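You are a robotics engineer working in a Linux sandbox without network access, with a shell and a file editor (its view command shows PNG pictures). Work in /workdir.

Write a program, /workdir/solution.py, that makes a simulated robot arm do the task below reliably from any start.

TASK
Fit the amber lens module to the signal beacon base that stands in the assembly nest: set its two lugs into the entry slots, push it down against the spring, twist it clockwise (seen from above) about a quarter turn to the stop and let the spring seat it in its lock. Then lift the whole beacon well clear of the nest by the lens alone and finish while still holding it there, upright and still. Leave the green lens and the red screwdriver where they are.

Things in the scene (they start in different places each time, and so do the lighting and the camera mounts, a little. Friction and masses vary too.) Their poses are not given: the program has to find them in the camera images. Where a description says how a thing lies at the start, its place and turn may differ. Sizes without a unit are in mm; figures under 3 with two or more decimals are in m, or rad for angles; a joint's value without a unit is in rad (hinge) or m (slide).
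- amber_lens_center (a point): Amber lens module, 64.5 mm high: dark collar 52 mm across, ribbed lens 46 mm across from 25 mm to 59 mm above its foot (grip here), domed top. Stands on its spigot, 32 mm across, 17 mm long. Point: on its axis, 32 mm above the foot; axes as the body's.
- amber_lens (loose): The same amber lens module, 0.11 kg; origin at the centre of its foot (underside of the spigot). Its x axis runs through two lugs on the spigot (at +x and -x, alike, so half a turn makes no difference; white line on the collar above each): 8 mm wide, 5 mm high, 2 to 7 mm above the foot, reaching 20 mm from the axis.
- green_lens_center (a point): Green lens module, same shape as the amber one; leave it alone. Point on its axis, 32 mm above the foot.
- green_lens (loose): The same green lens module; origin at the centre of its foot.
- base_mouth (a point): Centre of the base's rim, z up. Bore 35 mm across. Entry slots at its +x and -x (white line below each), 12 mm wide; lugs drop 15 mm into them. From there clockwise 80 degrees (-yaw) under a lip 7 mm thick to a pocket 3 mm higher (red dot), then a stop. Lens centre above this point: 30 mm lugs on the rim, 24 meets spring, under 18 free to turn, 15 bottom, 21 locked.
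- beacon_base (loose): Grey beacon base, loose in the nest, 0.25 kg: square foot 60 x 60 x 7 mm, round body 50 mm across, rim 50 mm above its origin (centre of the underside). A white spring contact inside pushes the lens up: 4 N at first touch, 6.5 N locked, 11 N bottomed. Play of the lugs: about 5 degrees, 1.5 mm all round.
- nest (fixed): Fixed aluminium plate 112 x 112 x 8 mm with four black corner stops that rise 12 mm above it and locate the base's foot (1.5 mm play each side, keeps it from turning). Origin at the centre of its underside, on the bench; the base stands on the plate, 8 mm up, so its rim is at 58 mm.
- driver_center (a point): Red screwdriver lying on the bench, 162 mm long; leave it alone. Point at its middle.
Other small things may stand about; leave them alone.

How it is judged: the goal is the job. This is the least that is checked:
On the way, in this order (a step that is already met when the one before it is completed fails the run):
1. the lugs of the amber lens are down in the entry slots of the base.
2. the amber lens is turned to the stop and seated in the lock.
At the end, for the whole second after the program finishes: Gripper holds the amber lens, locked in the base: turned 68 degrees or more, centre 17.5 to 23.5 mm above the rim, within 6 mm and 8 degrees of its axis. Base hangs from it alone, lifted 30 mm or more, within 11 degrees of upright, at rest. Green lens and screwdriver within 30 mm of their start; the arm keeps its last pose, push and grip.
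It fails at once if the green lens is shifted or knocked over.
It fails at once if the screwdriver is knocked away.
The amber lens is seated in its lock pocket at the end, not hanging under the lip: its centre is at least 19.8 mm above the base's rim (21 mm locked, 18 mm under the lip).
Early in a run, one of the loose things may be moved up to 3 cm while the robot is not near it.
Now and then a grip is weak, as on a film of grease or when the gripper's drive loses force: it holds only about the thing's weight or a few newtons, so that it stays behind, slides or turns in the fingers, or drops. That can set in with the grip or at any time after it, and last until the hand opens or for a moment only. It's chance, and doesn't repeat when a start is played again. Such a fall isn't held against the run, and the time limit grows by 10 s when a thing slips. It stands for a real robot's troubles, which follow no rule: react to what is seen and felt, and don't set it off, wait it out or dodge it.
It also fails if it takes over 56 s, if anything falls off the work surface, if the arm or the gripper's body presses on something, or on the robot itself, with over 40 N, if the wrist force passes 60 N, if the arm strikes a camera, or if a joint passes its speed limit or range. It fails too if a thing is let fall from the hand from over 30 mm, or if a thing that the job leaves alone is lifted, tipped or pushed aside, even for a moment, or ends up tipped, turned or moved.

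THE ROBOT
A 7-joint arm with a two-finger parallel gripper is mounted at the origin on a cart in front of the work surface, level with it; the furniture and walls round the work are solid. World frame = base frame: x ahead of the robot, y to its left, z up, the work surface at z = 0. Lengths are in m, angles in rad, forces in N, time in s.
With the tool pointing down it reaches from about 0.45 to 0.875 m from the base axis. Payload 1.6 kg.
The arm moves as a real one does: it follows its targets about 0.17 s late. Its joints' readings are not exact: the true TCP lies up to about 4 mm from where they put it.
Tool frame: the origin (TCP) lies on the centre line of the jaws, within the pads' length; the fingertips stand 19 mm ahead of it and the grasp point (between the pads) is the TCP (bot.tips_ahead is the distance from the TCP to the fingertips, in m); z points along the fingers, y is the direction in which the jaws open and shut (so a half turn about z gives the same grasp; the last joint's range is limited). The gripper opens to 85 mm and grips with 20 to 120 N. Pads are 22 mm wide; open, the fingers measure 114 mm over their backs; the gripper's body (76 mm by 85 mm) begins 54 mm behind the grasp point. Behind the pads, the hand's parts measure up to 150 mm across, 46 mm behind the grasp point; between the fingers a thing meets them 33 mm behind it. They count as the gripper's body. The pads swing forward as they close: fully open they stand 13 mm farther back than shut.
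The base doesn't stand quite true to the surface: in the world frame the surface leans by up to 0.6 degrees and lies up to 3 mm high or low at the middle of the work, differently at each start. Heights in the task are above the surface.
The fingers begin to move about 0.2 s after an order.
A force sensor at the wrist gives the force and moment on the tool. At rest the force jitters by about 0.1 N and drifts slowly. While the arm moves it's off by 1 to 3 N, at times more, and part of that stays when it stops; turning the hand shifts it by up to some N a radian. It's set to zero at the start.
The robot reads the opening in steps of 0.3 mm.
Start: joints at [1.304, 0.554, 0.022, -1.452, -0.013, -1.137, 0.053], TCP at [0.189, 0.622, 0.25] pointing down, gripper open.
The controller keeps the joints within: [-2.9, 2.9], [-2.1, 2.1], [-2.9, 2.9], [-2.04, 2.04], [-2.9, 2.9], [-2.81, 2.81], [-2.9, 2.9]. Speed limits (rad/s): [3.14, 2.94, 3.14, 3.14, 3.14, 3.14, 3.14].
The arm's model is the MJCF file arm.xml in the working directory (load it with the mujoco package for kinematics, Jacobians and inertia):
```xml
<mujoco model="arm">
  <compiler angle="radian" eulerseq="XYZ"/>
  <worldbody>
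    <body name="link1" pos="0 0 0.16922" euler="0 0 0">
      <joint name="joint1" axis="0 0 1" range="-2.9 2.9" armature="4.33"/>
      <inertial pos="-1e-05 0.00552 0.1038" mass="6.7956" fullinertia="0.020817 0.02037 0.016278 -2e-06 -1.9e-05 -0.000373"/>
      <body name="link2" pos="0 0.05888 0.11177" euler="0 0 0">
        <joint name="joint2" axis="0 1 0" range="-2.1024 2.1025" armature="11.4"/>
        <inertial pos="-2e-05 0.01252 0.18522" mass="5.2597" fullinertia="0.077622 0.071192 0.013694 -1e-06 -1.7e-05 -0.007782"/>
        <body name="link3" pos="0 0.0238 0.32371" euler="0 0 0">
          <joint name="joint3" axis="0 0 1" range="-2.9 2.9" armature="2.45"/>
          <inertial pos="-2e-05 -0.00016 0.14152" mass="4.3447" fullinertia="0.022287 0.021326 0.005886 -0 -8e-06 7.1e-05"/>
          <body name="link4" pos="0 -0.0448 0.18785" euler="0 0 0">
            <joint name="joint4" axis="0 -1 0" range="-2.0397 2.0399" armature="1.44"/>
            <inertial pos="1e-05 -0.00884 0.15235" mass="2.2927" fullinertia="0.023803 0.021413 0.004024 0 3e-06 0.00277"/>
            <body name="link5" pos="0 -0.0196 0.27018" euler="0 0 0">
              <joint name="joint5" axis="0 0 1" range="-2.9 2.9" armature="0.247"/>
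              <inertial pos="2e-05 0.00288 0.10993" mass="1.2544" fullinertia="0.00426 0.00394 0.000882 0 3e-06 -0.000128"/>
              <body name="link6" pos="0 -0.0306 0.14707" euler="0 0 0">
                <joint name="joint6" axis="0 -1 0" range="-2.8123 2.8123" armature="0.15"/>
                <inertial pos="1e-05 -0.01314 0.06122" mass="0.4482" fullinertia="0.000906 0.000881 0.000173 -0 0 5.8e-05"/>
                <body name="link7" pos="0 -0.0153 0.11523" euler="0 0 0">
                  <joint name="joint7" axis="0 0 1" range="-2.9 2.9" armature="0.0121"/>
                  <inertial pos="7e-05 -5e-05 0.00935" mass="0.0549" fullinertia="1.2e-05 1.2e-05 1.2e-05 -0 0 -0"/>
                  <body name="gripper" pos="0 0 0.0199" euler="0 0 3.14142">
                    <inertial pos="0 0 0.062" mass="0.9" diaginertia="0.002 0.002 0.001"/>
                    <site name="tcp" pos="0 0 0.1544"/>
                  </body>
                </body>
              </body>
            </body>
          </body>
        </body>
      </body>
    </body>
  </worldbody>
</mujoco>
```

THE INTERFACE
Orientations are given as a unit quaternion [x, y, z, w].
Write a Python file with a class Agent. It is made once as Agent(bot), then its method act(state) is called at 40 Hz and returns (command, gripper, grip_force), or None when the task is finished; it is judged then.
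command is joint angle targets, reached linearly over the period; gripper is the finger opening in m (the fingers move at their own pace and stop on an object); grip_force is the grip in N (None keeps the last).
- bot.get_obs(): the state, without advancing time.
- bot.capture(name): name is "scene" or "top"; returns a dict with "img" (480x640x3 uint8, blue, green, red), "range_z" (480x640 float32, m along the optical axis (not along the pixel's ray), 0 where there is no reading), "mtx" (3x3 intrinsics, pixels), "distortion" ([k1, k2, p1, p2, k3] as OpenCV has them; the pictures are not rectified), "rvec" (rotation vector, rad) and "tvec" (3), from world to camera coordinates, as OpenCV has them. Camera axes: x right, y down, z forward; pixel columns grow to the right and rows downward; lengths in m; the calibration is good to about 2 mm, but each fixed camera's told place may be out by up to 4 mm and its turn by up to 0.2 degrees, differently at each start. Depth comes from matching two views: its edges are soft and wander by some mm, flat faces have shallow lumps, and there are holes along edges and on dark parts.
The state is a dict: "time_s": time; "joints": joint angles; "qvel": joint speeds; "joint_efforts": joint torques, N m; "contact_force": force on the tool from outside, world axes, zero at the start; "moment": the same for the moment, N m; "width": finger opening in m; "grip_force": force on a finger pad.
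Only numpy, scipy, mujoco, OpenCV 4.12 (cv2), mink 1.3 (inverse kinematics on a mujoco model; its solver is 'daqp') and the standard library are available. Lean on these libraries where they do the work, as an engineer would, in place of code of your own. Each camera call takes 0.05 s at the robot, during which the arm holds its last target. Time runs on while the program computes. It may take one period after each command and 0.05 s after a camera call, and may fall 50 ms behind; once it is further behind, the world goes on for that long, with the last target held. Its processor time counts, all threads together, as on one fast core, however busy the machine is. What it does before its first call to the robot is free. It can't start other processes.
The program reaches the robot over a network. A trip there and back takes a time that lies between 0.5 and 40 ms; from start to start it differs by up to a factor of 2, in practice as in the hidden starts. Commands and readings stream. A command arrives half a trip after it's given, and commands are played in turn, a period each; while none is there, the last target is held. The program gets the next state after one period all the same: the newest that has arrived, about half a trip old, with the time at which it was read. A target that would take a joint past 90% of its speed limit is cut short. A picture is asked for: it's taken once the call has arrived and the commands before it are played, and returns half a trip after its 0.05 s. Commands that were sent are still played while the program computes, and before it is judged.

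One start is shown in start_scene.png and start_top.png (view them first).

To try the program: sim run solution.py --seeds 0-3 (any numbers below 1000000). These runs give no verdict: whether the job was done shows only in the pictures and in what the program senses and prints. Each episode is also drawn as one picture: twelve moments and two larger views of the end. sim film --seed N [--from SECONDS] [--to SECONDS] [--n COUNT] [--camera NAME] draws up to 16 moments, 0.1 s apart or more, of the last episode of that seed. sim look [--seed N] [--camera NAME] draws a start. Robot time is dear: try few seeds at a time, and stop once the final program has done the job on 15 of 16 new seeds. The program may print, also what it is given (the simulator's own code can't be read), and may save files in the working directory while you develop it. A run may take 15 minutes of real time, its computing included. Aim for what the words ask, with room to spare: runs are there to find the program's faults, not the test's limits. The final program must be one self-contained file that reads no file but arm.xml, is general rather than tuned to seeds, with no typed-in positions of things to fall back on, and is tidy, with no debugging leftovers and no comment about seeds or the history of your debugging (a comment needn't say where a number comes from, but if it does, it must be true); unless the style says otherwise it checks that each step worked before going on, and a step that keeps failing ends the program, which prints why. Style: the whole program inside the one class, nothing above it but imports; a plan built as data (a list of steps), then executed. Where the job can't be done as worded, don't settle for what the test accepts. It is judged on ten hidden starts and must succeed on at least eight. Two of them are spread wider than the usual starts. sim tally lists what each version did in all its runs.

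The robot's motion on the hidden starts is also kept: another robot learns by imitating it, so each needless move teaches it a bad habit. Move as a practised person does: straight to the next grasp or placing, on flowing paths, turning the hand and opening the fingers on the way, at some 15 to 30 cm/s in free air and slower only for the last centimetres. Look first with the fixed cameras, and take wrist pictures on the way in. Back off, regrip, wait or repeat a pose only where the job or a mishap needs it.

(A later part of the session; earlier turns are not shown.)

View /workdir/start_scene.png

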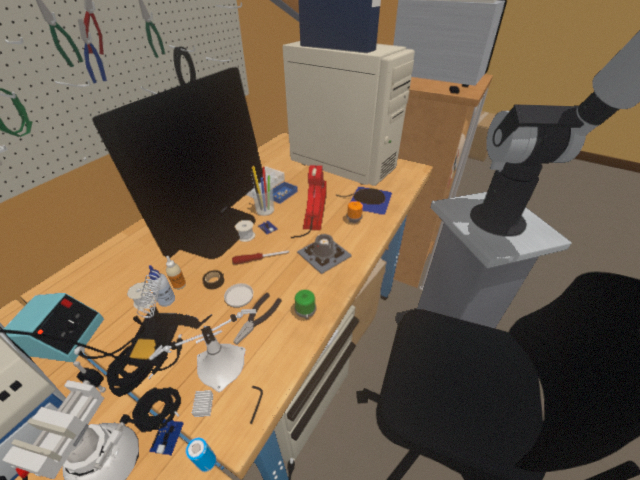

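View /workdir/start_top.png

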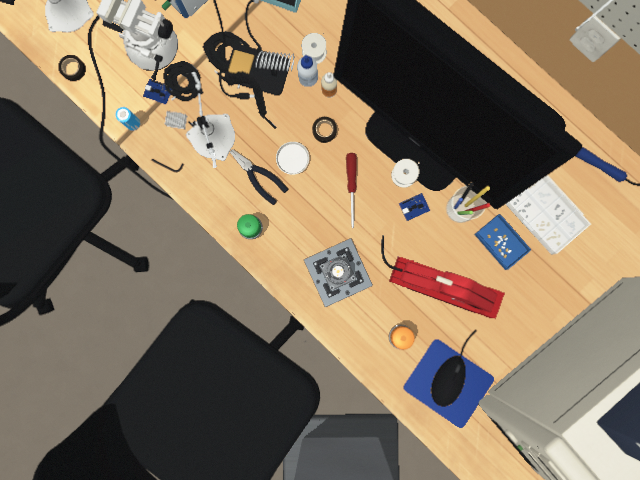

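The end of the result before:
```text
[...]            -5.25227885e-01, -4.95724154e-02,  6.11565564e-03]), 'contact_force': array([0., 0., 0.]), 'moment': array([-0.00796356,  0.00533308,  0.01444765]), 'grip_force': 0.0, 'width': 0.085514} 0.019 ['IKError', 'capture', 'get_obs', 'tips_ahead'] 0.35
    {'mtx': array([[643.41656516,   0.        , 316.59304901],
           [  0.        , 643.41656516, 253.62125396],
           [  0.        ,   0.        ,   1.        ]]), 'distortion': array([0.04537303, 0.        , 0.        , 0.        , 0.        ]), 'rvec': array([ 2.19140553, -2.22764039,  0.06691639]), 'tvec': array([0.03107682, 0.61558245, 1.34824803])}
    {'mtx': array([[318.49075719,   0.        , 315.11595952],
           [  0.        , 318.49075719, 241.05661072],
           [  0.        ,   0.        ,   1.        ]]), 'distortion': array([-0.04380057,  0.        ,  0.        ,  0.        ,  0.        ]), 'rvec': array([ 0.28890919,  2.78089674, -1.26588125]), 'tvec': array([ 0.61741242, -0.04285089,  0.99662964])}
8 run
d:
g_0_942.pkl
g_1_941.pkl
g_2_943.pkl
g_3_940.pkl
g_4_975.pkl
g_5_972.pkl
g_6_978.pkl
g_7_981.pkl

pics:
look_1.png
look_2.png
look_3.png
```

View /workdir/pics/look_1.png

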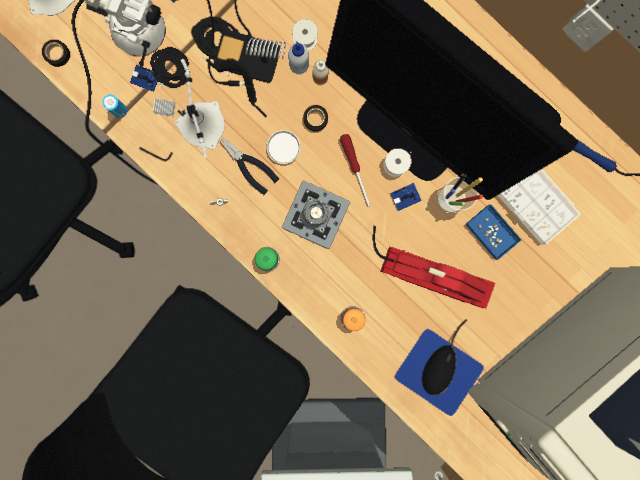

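```bash
cd /workdir/d; mv g_3_940.pkl s0.pkl; mv g_2_943.pkl s1.pkl; mv g_0_942.pkl s2.pkl; mv g_1_941.pkl s3.pkl; mv g_5_972.pkl s4.pkl; mv g_4_975.pkl s5.pkl; mv g_6_978.pkl s6.pkl; mv g_7_981.pkl s7.pkl; cd ..
cat > u.py <<'E'
import numpy as np, cv2, pickle
def load(i): return pickle.load(open(f'/workdir/d/s{i}.pkl','rb'))
def cloud(c):
    u,v=np.meshgrid(np.arange(640.),np.arange(480.))
    n=cv2.undistortPoints(np.stack([u,v],-1).reshape(-1,1,2),c['mtx'],c['distortion']).reshape(480,640,2)
    R=cv2.Rodrigues(c['rvec'])[0]
    P=np.dstack([n,np.ones((480,640))])*c['range_z'][...,None]
    W=(P-c['tvec'])@R
    W[c['range_z']==0]=np.nan
    return W
def proj(c,P): return cv2.projectPoints(np.asarray(P,float).reshape(-1,3),c['rvec'],c['tvec'],c['mtx'],c['distortion'])[0].reshape(-1,2)
E
cat > v1.py <<'E'
from u import *
ims=[];hs=[]
for i in range(8):
    d=load(i);c=d['top'];W=cloud(c[0])
    ims.append(c[0]['img'][130:400,180:480])
    h=np.nan_to_num((W[...,2]+.01)/.09*255).clip(0,255).astype('u1')
    hs.append(cv2.applyColorMap(h,cv2.COLORMAP_TURBO)[130:400,180:480])
    for k in('top','scene'):
        c=d[k][0];print(k,-cv2.Rodrigues(c['rvec'])[0].T@c['tvec'], np.std(d[k][0]['img'].astype(float)-d[k][1]['img']),np.median(abs(d[k][0]['range_z']-d[k][1]['range_z'])))
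cv2.imwrite('a.png',cv2.resize(np.vstack([np.hstack(ims[:4]),np.hstack(ims[4:]),np.hstack(hs[:4]),np.hstack(hs[4:])]),None,fx=1.4,fy=1.4))
E
python3 v1.py
```

View /workdir/a.png

```text
top [0.56220082 0.05212462 1.38023607] 1.5841887280514428 0.003989935
scene [0.77003339 0.63763766 0.63130959] 3.046080818378147 0.0021269917
top [0.57559495 0.04911414 1.37491816] 1.6844368609062264 0.0039474964
scene [0.79043899 0.65928769 0.62811783] 3.4722575915923177 0.0022194088
top [0.54626537 0.03207379 1.40043966] 1.692005573460242 0.004037559
scene [0.76477798 0.63480677 0.63968459] 3.6306366229921405 0.002224803
top [0.55036475 0.03722618 1.39348365] 1.6174612709026006 0.0040659904
scene [0.76845154 0.64861353 0.64084995] 3.596022874242797 0.0022025704
top [0.57405934 0.04928134 1.37535988] 1.700343676964062 0.0039479434
scene [0.78533325 0.66302054 0.65075869] 3.356366035840664 0.0021761954
top [0.54004422 0.03536628 1.40061376] 1.7433647587522796 0.003959298
scene [0.77598838 0.66212899 0.63188704] 3.629033693548233 0.0022079647
top [0.55844398 0.02574311 1.4038494 ] 1.6490910236936844 0.0040860176
scene [0.79183616 0.66619577 0.65330436] 3.436047514422445 0.0022104979
top [0.5596081  0.04720724 1.37196593] 1.841638264844137 0.0039241314
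scene [0.75358954 0.64106475 0.63043137] 3.3083987274623423 0.0021464825
```

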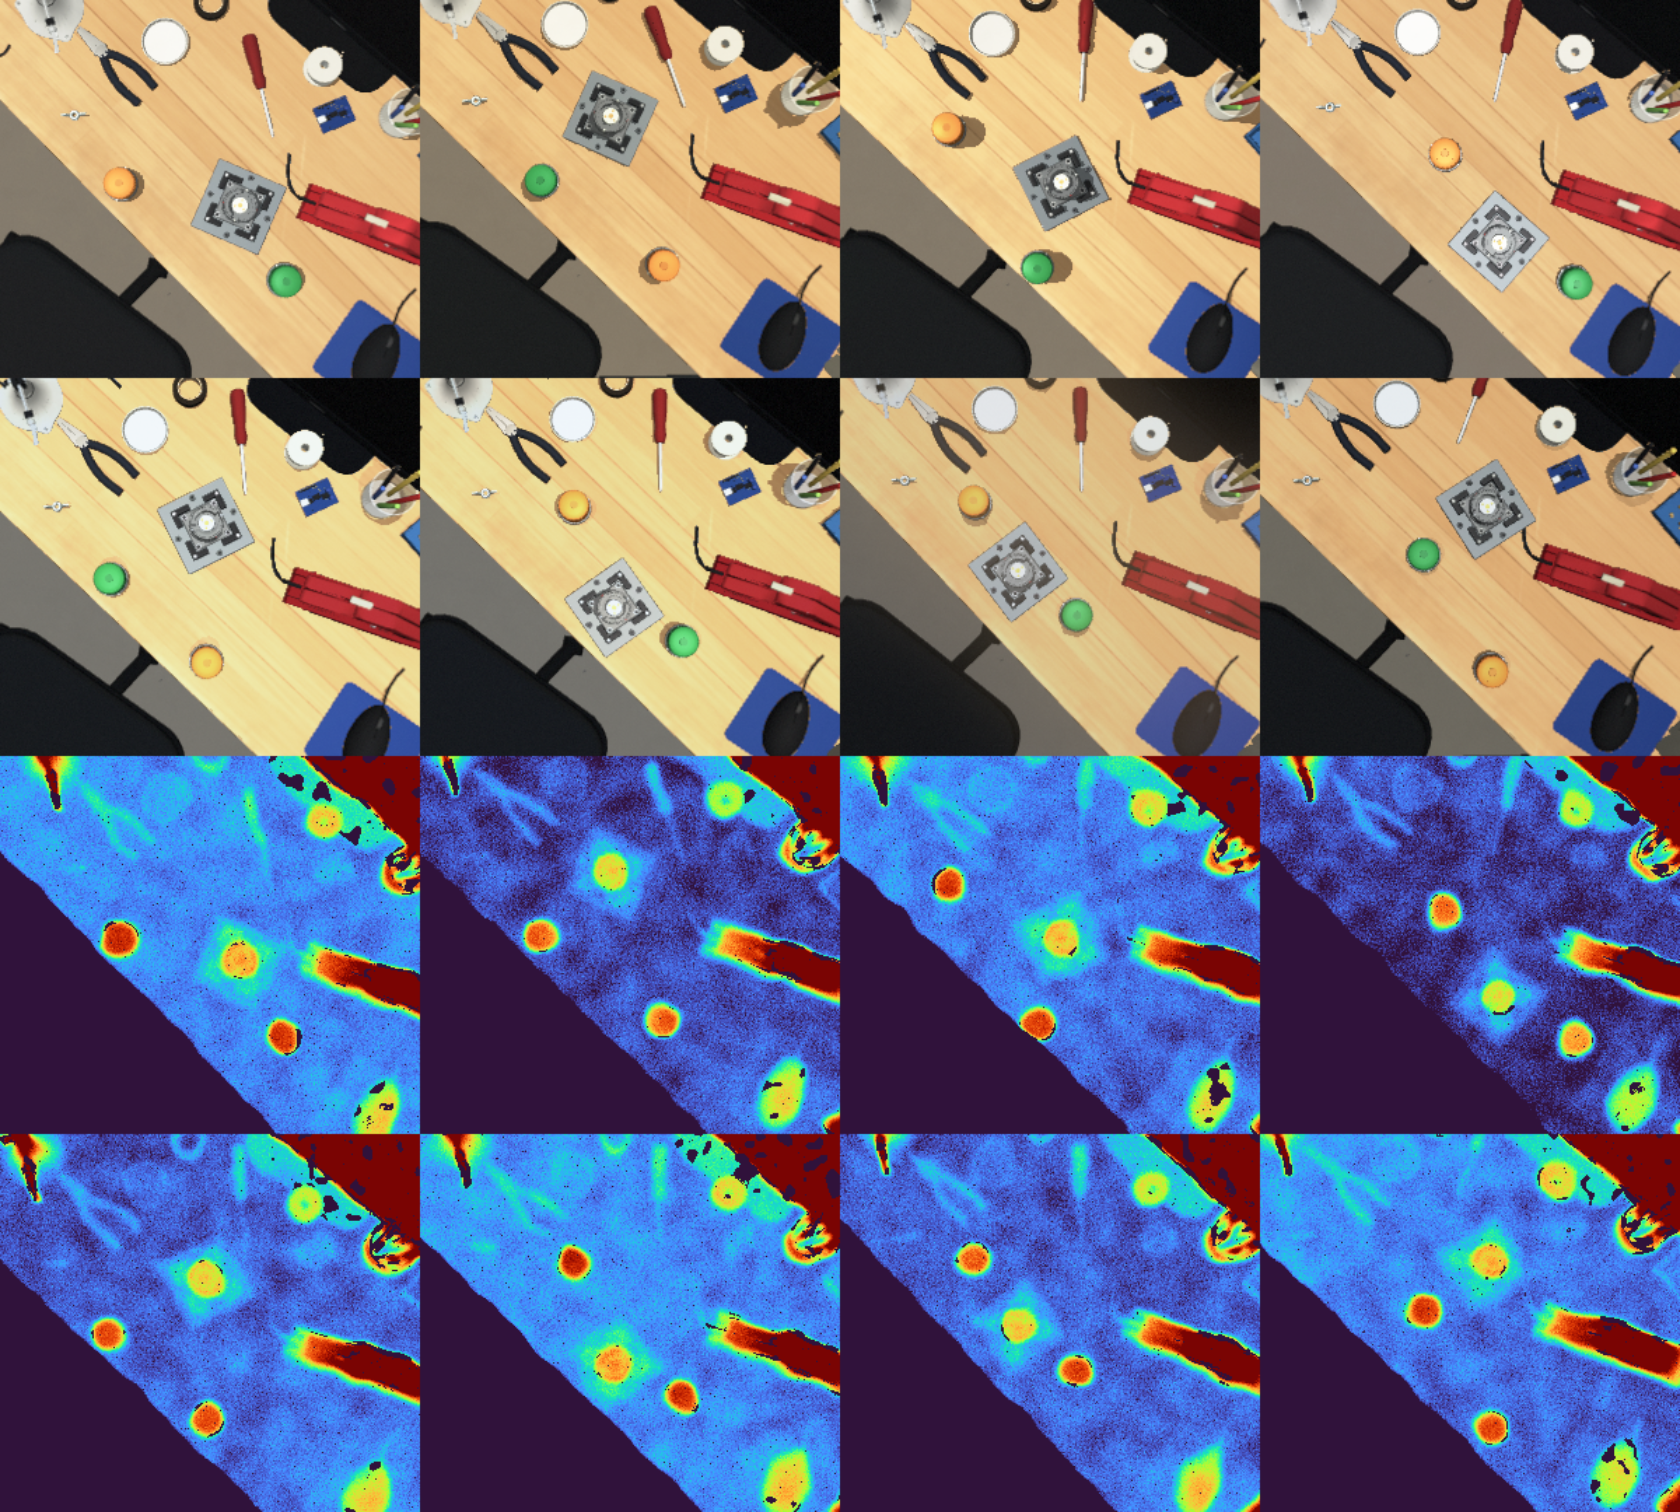

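```bash
cd /workdir; cat > v2.py <<'E'
from u import *
A=[(85,131),(174,190),(76,92),(132,110),(147,203),(109,91),(96,88),(165,210)]
B=[(171,146),(136,83),(158,130),(171,173),(147,104),(139,164),(127,137),(162,92)]
rows=[]
for i in range(8):
    d=load(i);c=d['top'];W=cloud(c[0]);r=[]
    for (u,v),z,h in((A[i],.06,.03),(B[i],.05,.03)):
        u+=180;v+=130
        P=np.nanmedian(W[v-3:v+4,u-3:u+4].reshape(-1,3),0);P[2]=h
        print(i,P)
        for k in('top','scene'):
            p=proj(d[k][0],P)[0];s=20 if z==.06 else 26
            im=np.mean([x['img'] for x in d[k]],0).astype('u1')
            x,y=int(p[0]),int(p[1])
            r.append(cv2.resize(im[y-s:y+s,x-s:x+s],(400,400),interpolation=cv2.INTER_CUBIC))
    rows.append(np.hstack(r))
cv2.imwrite('a.png',np.vstack(rows[:4]));cv2.imwrite('b.png',np.vstack(rows[4:]))
E
python3 v2.py
```

View /workdir/a.png

View /workdir/b.png

```text
0 [0.62137093 0.16269172 0.03      ]
0 [ 0.59190028 -0.01346273  0.03      ]
1 [ 0.470753   -0.03543985  0.03      ]
1 [0.69153194 0.0375132  0.03      ]
2 [0.68978343 0.16832939 0.03      ]
2 [6.06372769e-01 1.80367467e-04 3.00000000e-02]
3 [0.64574898 0.05505703 0.03      ]
3 [ 0.51386976 -0.02462485  0.03      ]
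4 [0.48243107 0.01950065 0.03      ]
4 [0.68512686 0.01248801 0.03      ]
5 [0.69482388 0.09770664 0.03      ]
5 [0.54273654 0.03836912 0.03      ]
6 [0.69081929 0.12209188 0.03      ]
6 [0.58987884 0.05501994 0.03      ]
7 [ 0.4381497  -0.03253271  0.03      ]
7 [ 0.67905345 -0.03183346  0.03      ]
```

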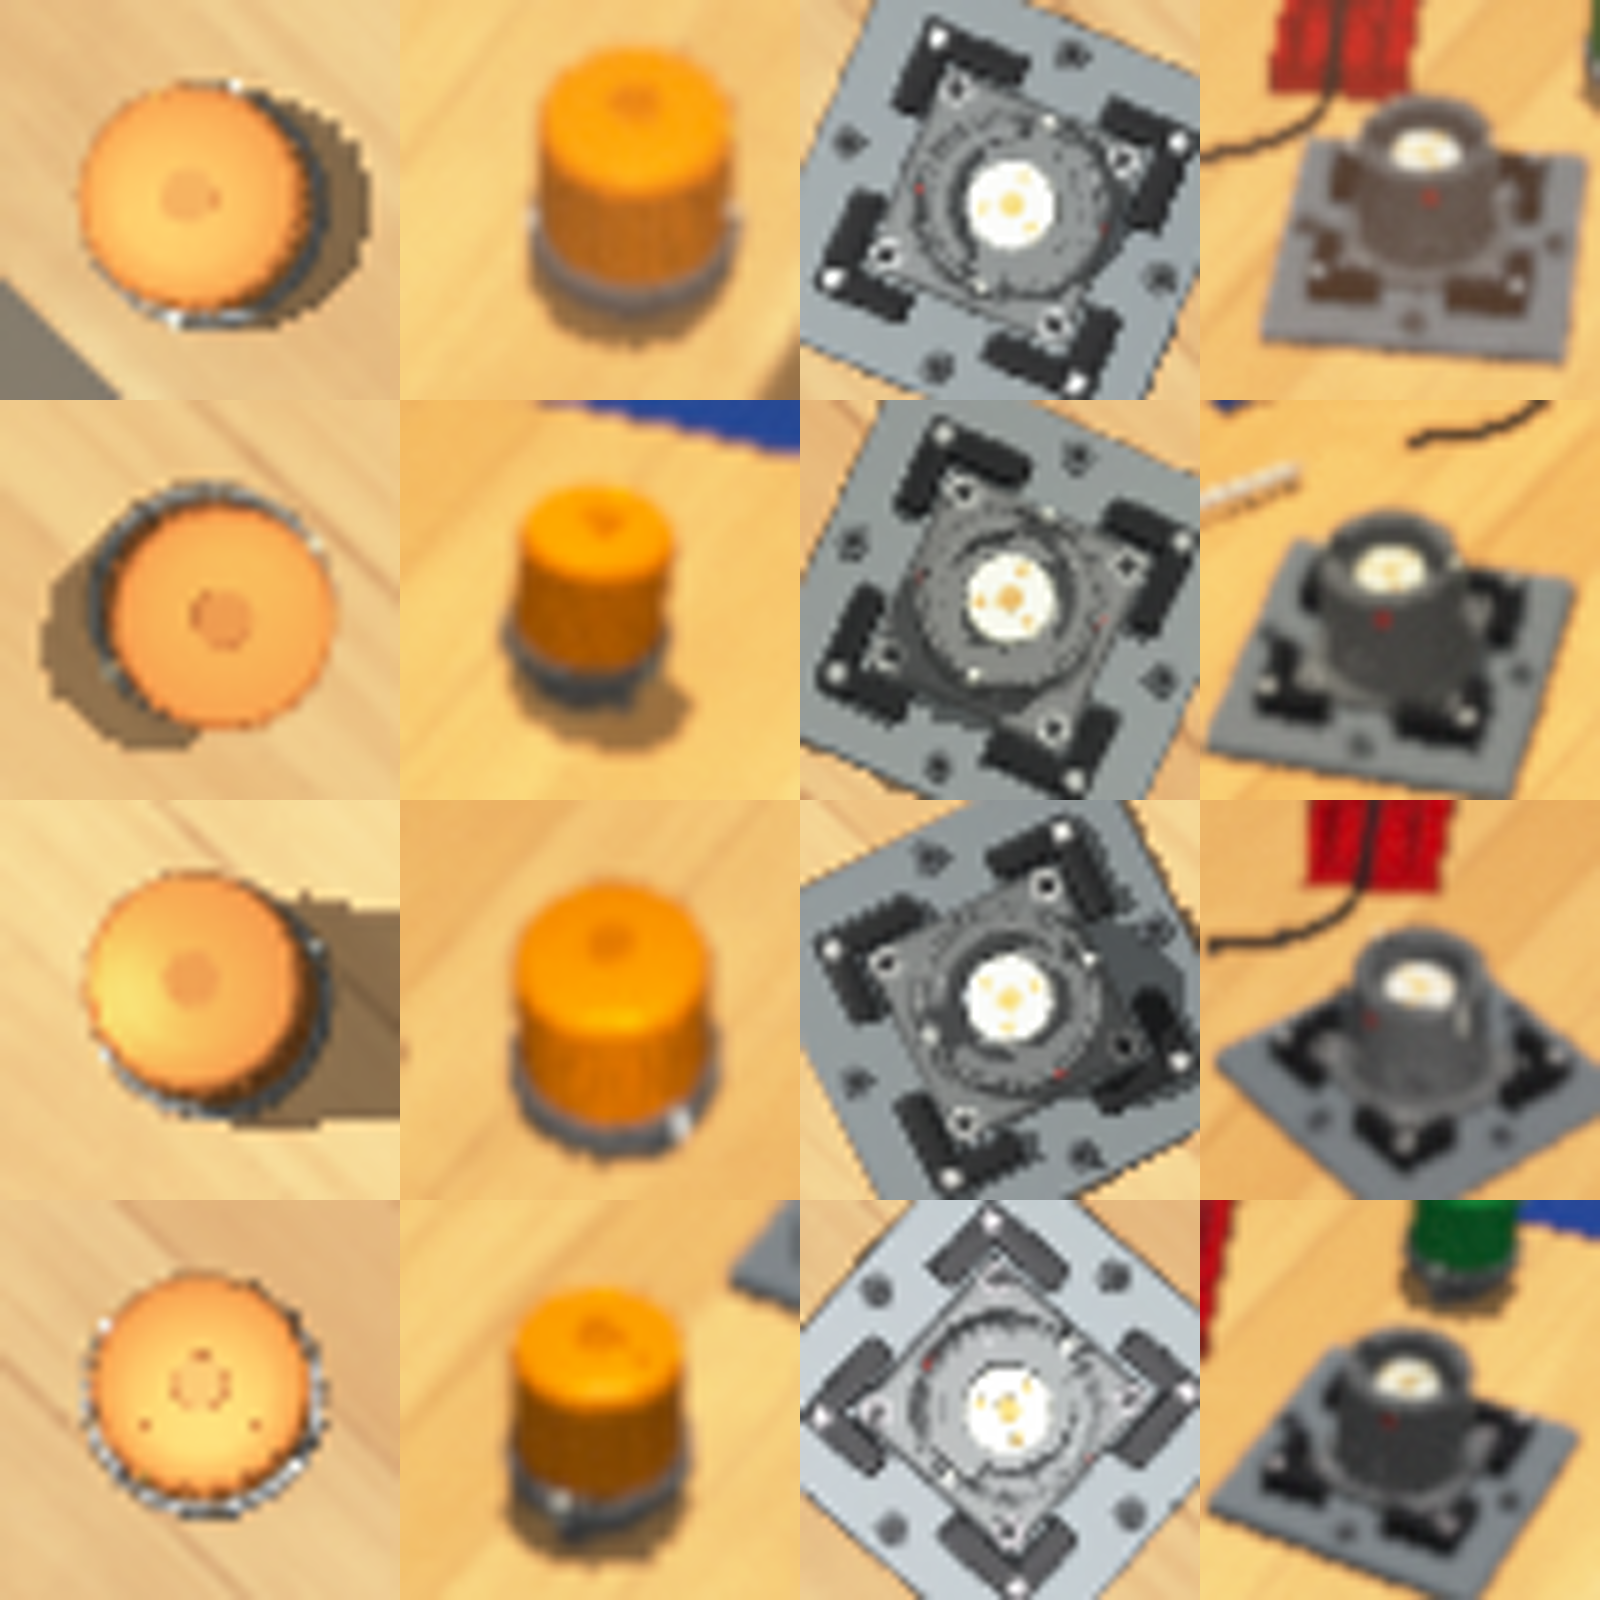

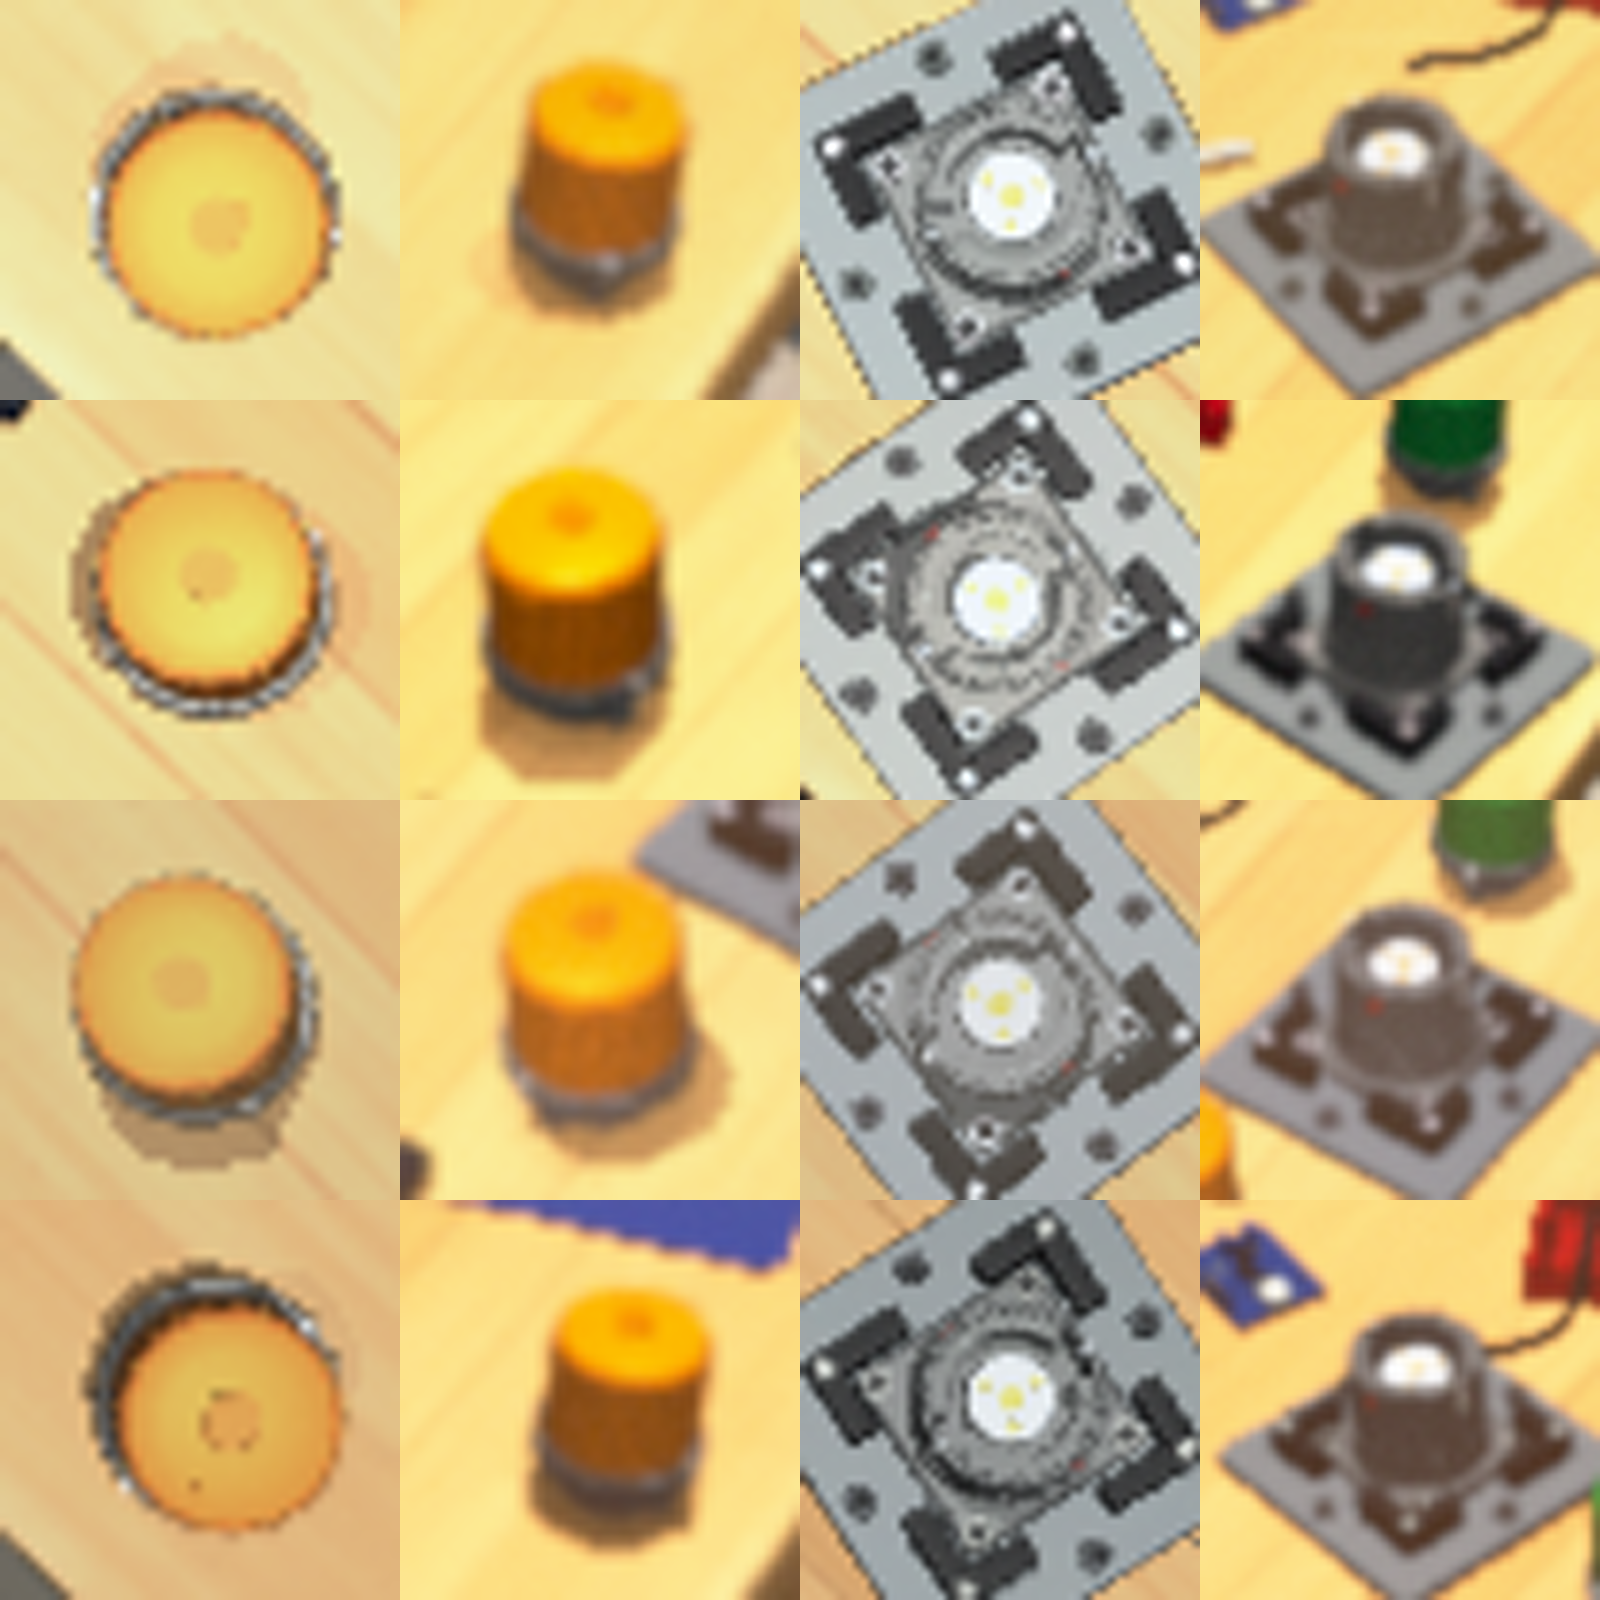

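```bash
cd /workdir; cat > k1.py <<'E'
import numpy as np, mujoco
from scipy.optimize import minimize
m=mujoco.MjModel.from_xml_path('arm.xml');d=mujoco.MjData(m)
q0=np.array([1.304,0.554,0.022,-1.452,-0.013,-1.137,0.053])
def fk(q):
    d.qpos[:]=q;mujoco.mj_kinematics(m,d);return d.site_xpos[0].copy(),d.site_xmat[0].reshape(3,3).copy()
print(fk(q0))
np.set_printoptions(precision=3,suppress=True)
for z in(.045,.12):
 for r in (.52,.49,.47,.45,.44,.42,.40,.38):
  for sg in(1,-1):
    def con(q):
        p,R=fk(q);return np.r_[p-[r,0,z],R[:2,2]]
    x=q0.copy();x[0]=-.2*sg;x[2]=.3*sg
    b=[(-2.8,2.8),(-2,2),(-2.8,2.8),(-2.0,0),(-2.8,2.8),(-2.7,2.7),(-2.8,2.8)]
    s=minimize(lambda q:q[2]**2+q[4]**2*.1,x,constraints={'type':'eq','fun':con},bounds=b,method='SLSQP')
    fk(s.x);print(z,r,s.success,s.x,'elbow',d.xpos[4])
E
python3 k1.py
cat > v3.py <<'E'
from u import *
d=load(0);o=[]
for k in('top','scene'):
    W=cloud(d[k][0]).reshape(-1,3);W=W[np.isfinite(W[:,0])]
    H=np.full((300,300),-.02);i=((1.1-W[:,0])/.004).astype(int);j=((.7-W[:,1])/.004).astype(int)
    g=(i>=0)&(i<300)&(j>=0)&(j<300);np.maximum.at(H,(i[g],j[g]),W[g,2])
    im=cv2.resize(cv2.applyColorMap(((H+.02)/.27*255).clip(0,255).astype('u1'),cv2.COLORMAP_TURBO),None,fx=3,fy=3,interpolation=0)
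    for t in range(13):
        cv2.putText(im,'%.1f'%(1.1-t*.1),(0,t*75),0,.5,(255,255,255));cv2.putText(im,'%.1f'%(.7-t*.1),(t*75,890),0,.5,(255,255,255))
    o.append(im)
cv2.imwrite('a.png',np.hstack(o))
E
python3 v3.py
```

View /workdir/a.png

```text
(array([0.1890877 , 0.62148441, 0.24991143]), array([[ 2.91155253e-01,  9.56675812e-01, -9.53886171e-05],
       [ 9.56674994e-01, -2.91155131e-01, -1.28259961e-03],
       [-1.25480491e-03,  2.82179709e-04, -9.99999173e-01]]))
0.045 0.52 True [ 0.053  0.637  0.    -1.963 -0.    -0.541  0.053] elbow [0.302 0.054 0.692]
0.045 0.52 True [ 0.053  0.637  0.    -1.963 -0.    -0.541  0.053] elbow [0.302 0.054 0.692]
0.045 0.49 True [ 0.162  0.637 -0.142 -2.     0.172 -0.515  0.053] elbow [0.289 0.086 0.696]
0.045 0.49 True [ 0.162  0.637 -0.142 -2.     0.172 -0.515  0.053] elbow [0.289 0.086 0.696]
0.045 0.47 True [ 0.295  0.671 -0.323 -2.     0.401 -0.531  0.053] elbow [0.282 0.128 0.69 ]
0.045 0.47 True [ 0.295  0.671 -0.323 -2.     0.401 -0.531  0.053] elbow [0.282 0.128 0.69 ]
0.045 0.45 True [ 0.431  0.73  -0.521 -2.     0.65  -0.58   0.053] elbow [0.277 0.175 0.677]
0.045 0.45 True [ 0.431  0.73  -0.521 -2.     0.65  -0.58   0.053] elbow [0.277 0.175 0.677]
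0.045 0.44 True [ 0.502  0.776 -0.633 -2.     0.786 -0.626  0.053] elbow [0.275 0.204 0.665]
0.045 0.44 True [ 0.502  0.776 -0.633 -2.     0.786 -0.626  0.053] elbow [0.275 0.204 0.665]
0.045 0.42 True [ 0.663  0.951 -0.929 -2.     1.108 -0.817  0.053] elbow [0.277 0.287 0.607]
0.045 0.42 True [ 0.663  0.951 -0.929 -2.     1.108 -0.817  0.053] elbow [0.277 0.287 0.607]
0.045 0.4 False [ 0.85   1.504 -1.453 -2.     1.548 -1.449 -2.679] elbow [0.277 0.432 0.359]
0.045 0.4 False [ 0.903  1.518 -1.458 -2.     1.531 -1.485  0.048] elbow [0.254 0.447 0.352]
0.045 0.38 False [ 0.798  1.315 -1.488 -2.     1.469 -1.344  0.053] elbow [0.281 0.401 0.453]
0.045 0.38 False [ 0.844  1.304 -1.482 -2.     1.493 -1.271  0.051] elbow [0.261 0.412 0.459]
0.12 0.52 True [ 0.053  0.509  0.    -1.929 -0.    -0.704  0.053] elbow [0.247 0.051 0.728]
0.12 0.52 True [ 0.053  0.509 -0.    -1.929  0.    -0.704  0.053] elbow [0.247 0.051 0.728]
0.12 0.49 True [ 0.075  0.473 -0.024 -2.     0.018 -0.668  0.053] elbow [0.229 0.055 0.737]
0.12 0.49 True [ 0.075  0.473 -0.024 -2.     0.018 -0.668  0.053] elbow [0.229 0.055 0.737]
0.12 0.47 True [ 0.238  0.496 -0.233 -2.     0.179 -0.665  0.053] elbow [0.219 0.093 0.736]
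0.12 0.47 True [ 0.238  0.496 -0.233 -2.     0.179 -0.665  0.053] elbow [0.219 0.093 0.736]
0.12 0.45 True [ 0.4    0.539 -0.447 -2.     0.361 -0.679  0.053] elbow [0.21  0.135 0.73 ]
0.12 0.45 True [ 0.4    0.539 -0.447 -2.     0.361 -0.679  0.053] elbow [0.21  0.135 0.73 ]
0.12 0.44 True [ 0.48   0.572 -0.559 -2.     0.464 -0.696  0.053] elbow [0.207 0.158 0.724]
0.12 0.44 True [ 0.48   0.572 -0.559 -2.     0.464 -0.696  0.053] elbow [0.207 0.158 0.724]
0.12 0.42 True [ 0.64   0.675 -0.805 -2.     0.705 -0.769  0.053] elbow [0.205 0.217 0.701]
0.12 0.42 True [ 0.64   0.675 -0.805 -2.     0.705 -0.769  0.053] elbow [0.205 0.217 0.701]
0.12 0.4 True [ 0.79   0.918 -1.149 -2.     1.048 -0.99   0.053] elbow [0.223 0.316 0.624]
0.12 0.4 True [ 0.79   0.918 -1.149 -2.     1.048 -0.99   0.053] elbow [0.223 0.316 0.624]
0.12 0.38 False [ 0.936  1.389 -1.499 -2.     1.421 -1.445 -2.8  ] elbow [0.23  0.446 0.417]
0.12 0.38 False [ 0.945  1.385 -1.499 -2.     1.424 -1.434  2.8  ] elbow [0.225 0.447 0.419]
```

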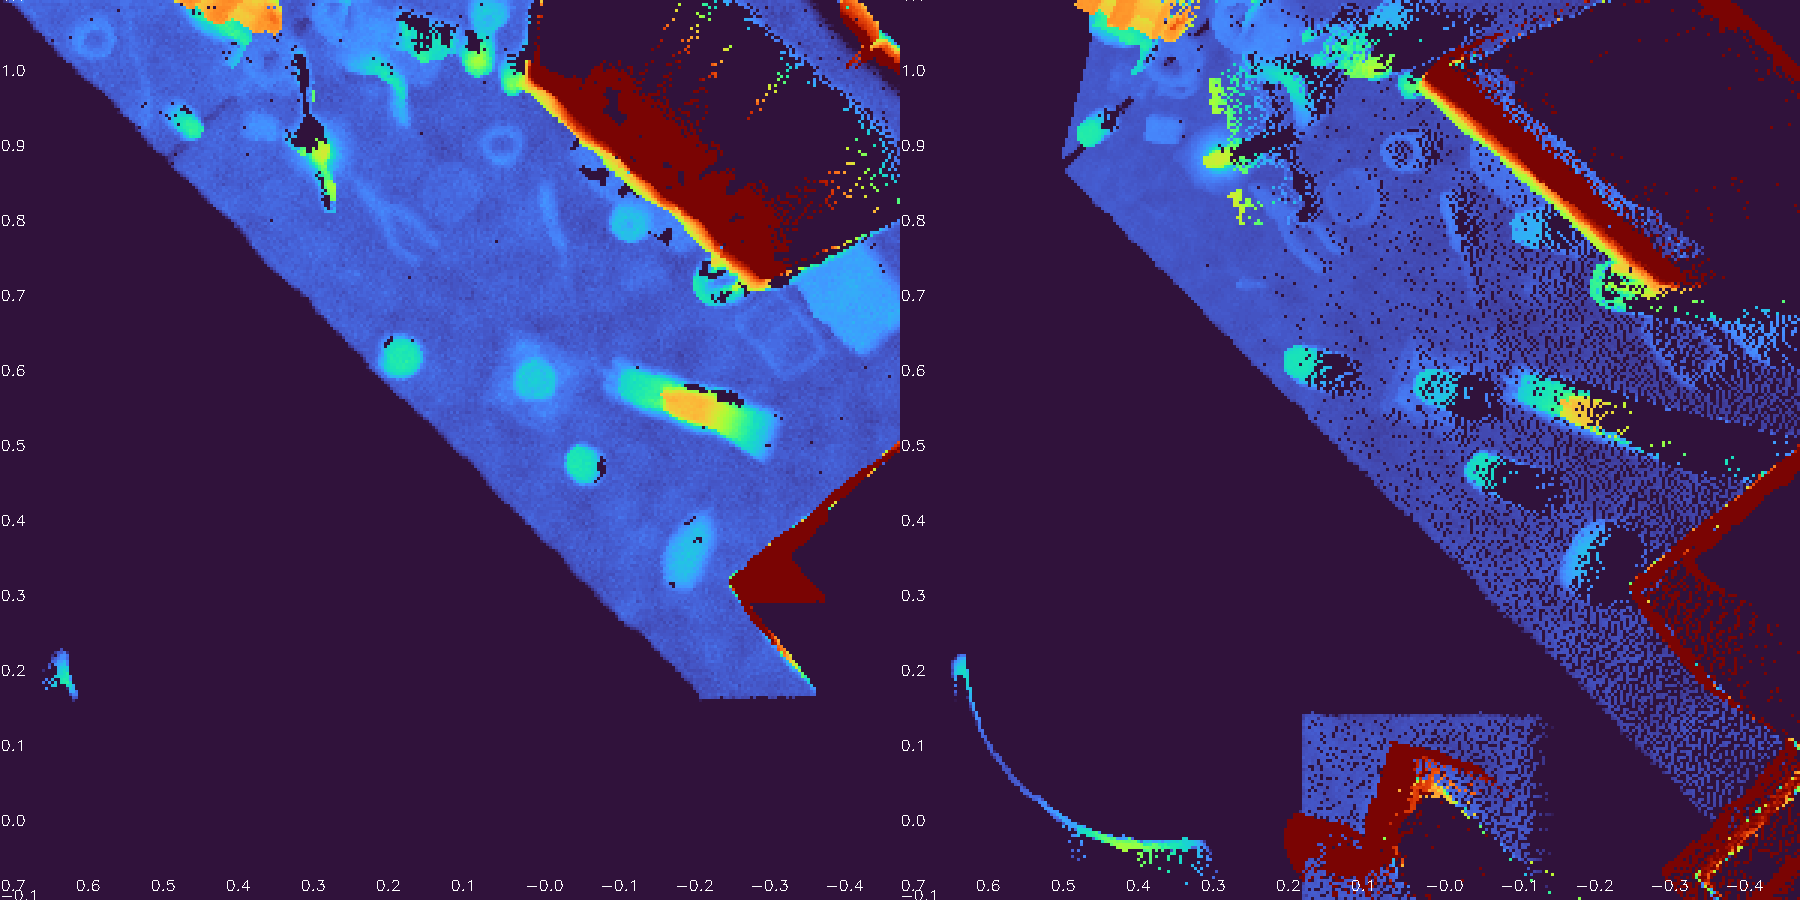

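```bash
cd /workdir; cat > p1.py <<'E'
from u import *
from scipy.optimize import minimize
np.set_printoptions(precision=4,suppress=True)
def plane(W):
    P=W[::3,::3].reshape(-1,3);P=P[np.isfinite(P[:,0])]
    r=np.hypot(P[:,0],P[:,1]);P=P[(r>.35)&(r<.85)&(abs(P[:,2])<.02)&(abs(P[:,1])<.35)&(P[:,0]>.35)]
    A=np.c_[P[:,:2]-[.6,.05],np.ones(len(P))];c=np.array([0,0,np.median(P[:,2])])
    for t in(.008,.006,.005,.005,.005):
        g=abs(P[:,2]-A@c)<t;c=np.linalg.lstsq(A[g],P[g,2],rcond=None)[0]
    return c
def samp(c,im,P):
    uv=proj(c,P).astype('f4').reshape(*P.shape[:-1],2)
    return cv2.remap(im,uv[...,0],uv[...,1],cv2.INTER_LINEAR)
def ortho(c,im,p,yaw,half=.07,n=281):
    a=np.linspace(-half,half,n);X,Y=np.meshgrid(a,-a);cs,sn=np.cos(yaw),np.sin(yaw)
    return samp(c,im,np.dstack([p[0]+cs*X-sn*Y,p[1]+sn*X+cs*Y,X*0+p[2]]))
B=[(.592,-.013),(.6915,.0375),(.606,0),(.514,-.0246),(.685,.0125),(.543,.038),(.590,.055),(.679,-.032)]
def nestpts():
    k=[];w=[]
    for a in np.arange(.018,.036,.003):
        for s in(1,-1):
            for t in(1,-1):
                k+=[(s*a,t*.036,.02),(t*.036,s*a,.02)]
                w+=[(s*a,t*.047,.008),(t*.047,s*a,.008)]
    return np.array(k),np.array(w)
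if __name__=='__main__':
  K,Wp=nestpts();o=[];o2=[]
  for i in range(8):
    d=load(i);pl={k:plane(cloud(d[k][0])) for k in('top','scene')};print(i,pl,plane(cloud(d['top'][1])))
    c=d['top'][0];z=pl['top']@[B[i][0]-.6,B[i][1]-.05,1];g=cv2.GaussianBlur(c['img'].astype('f4').mean(2),(0,0),1.2)
    def f(x):
        R=cv2.Rodrigues(np.array([0,0,x[2]*20.]))[0];t=[x[0],x[1],z]
        return samp(c,g,(K@R.T+t)[None]).mean()-samp(c,g,(Wp@R.T+t)[None]).mean()
    y=min(np.arange(0,np.pi/2,.05)/20,key=lambda y:f([*B[i],y]))
    x0=np.array([*B[i],y]);x=minimize(f,x0,method='Nelder-Mead',options=dict(initial_simplex=np.vstack([x0,x0+np.eye(3)*.002]),xatol=1e-5)).x
    print(x,np.degrees(x[2]*20))
    o.append(ortho(c,c['img'],[x[0],x[1],z+.02],x[2]*20,n=421))
  cv2.imwrite('a.png',np.vstack([np.hstack(o[:4]),np.hstack(o[4:]),np.hstack([np.mean(o,0).astype('u1')]*4)]))
E
python3 p1.py
```

View /workdir/a.png

```text
0 {'top': array([0.0033, 0.0008, 0.0061]), 'scene': array([0.0028, 0.0094, 0.0022])} [0.0027 0.0025 0.0063]
[ 0.5904 -0.014   0.0582] 66.66674912757918
1 {'top': array([-0.0056,  0.0015, -0.0025]), 'scene': array([-0.0068,  0.0017, -0.0057])} [-0.0078  0.002  -0.0023]
[0.6922 0.0386 0.0564] 64.66778023152943
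2 {'top': array([0.0072, 0.0033, 0.0032]), 'scene': array([ 0.0053,  0.0113, -0.0084])} [0.0077 0.0029 0.0035]
[ 0.6072 -0.0006  0.0216] 24.76733347010207
3 {'top': array([ 0.0086, -0.0026, -0.0054]), 'scene': array([ 0.0138,  0.0024, -0.0012])} [ 0.0112 -0.0041 -0.0056]
[ 0.5154 -0.0243  0.0414] 47.42932205990899
4 {'top': array([-0.0064, -0.0058,  0.0008]), 'scene': array([-0.0008, -0.0038,  0.0051])} [-0.0067 -0.0049  0.0011]
[0.6863 0.0122 0.0215] 24.588531039081264
5 {'top': array([-0.    ,  0.0074,  0.0071]), 'scene': array([ 0.0001,  0.0101, -0.0015])} [-0.0001  0.0074  0.0072]
[0.5444 0.0403 0.0298] 34.15465756737306
6 {'top': array([-0.004 ,  0.0016,  0.0009]), 'scene': array([-0.0052,  0.0042,  0.0052])} [-0.0053 -0.0008  0.0009]
[0.5881 0.0564 0.0334] 38.31987430667254
7 {'top': array([0.0109, 0.0073, 0.0037]), 'scene': array([ 0.0057,  0.0102, -0.0037])} [0.0107 0.0072 0.004 ]
[ 0.6794 -0.0315  0.0272] 31.180596679408193
```

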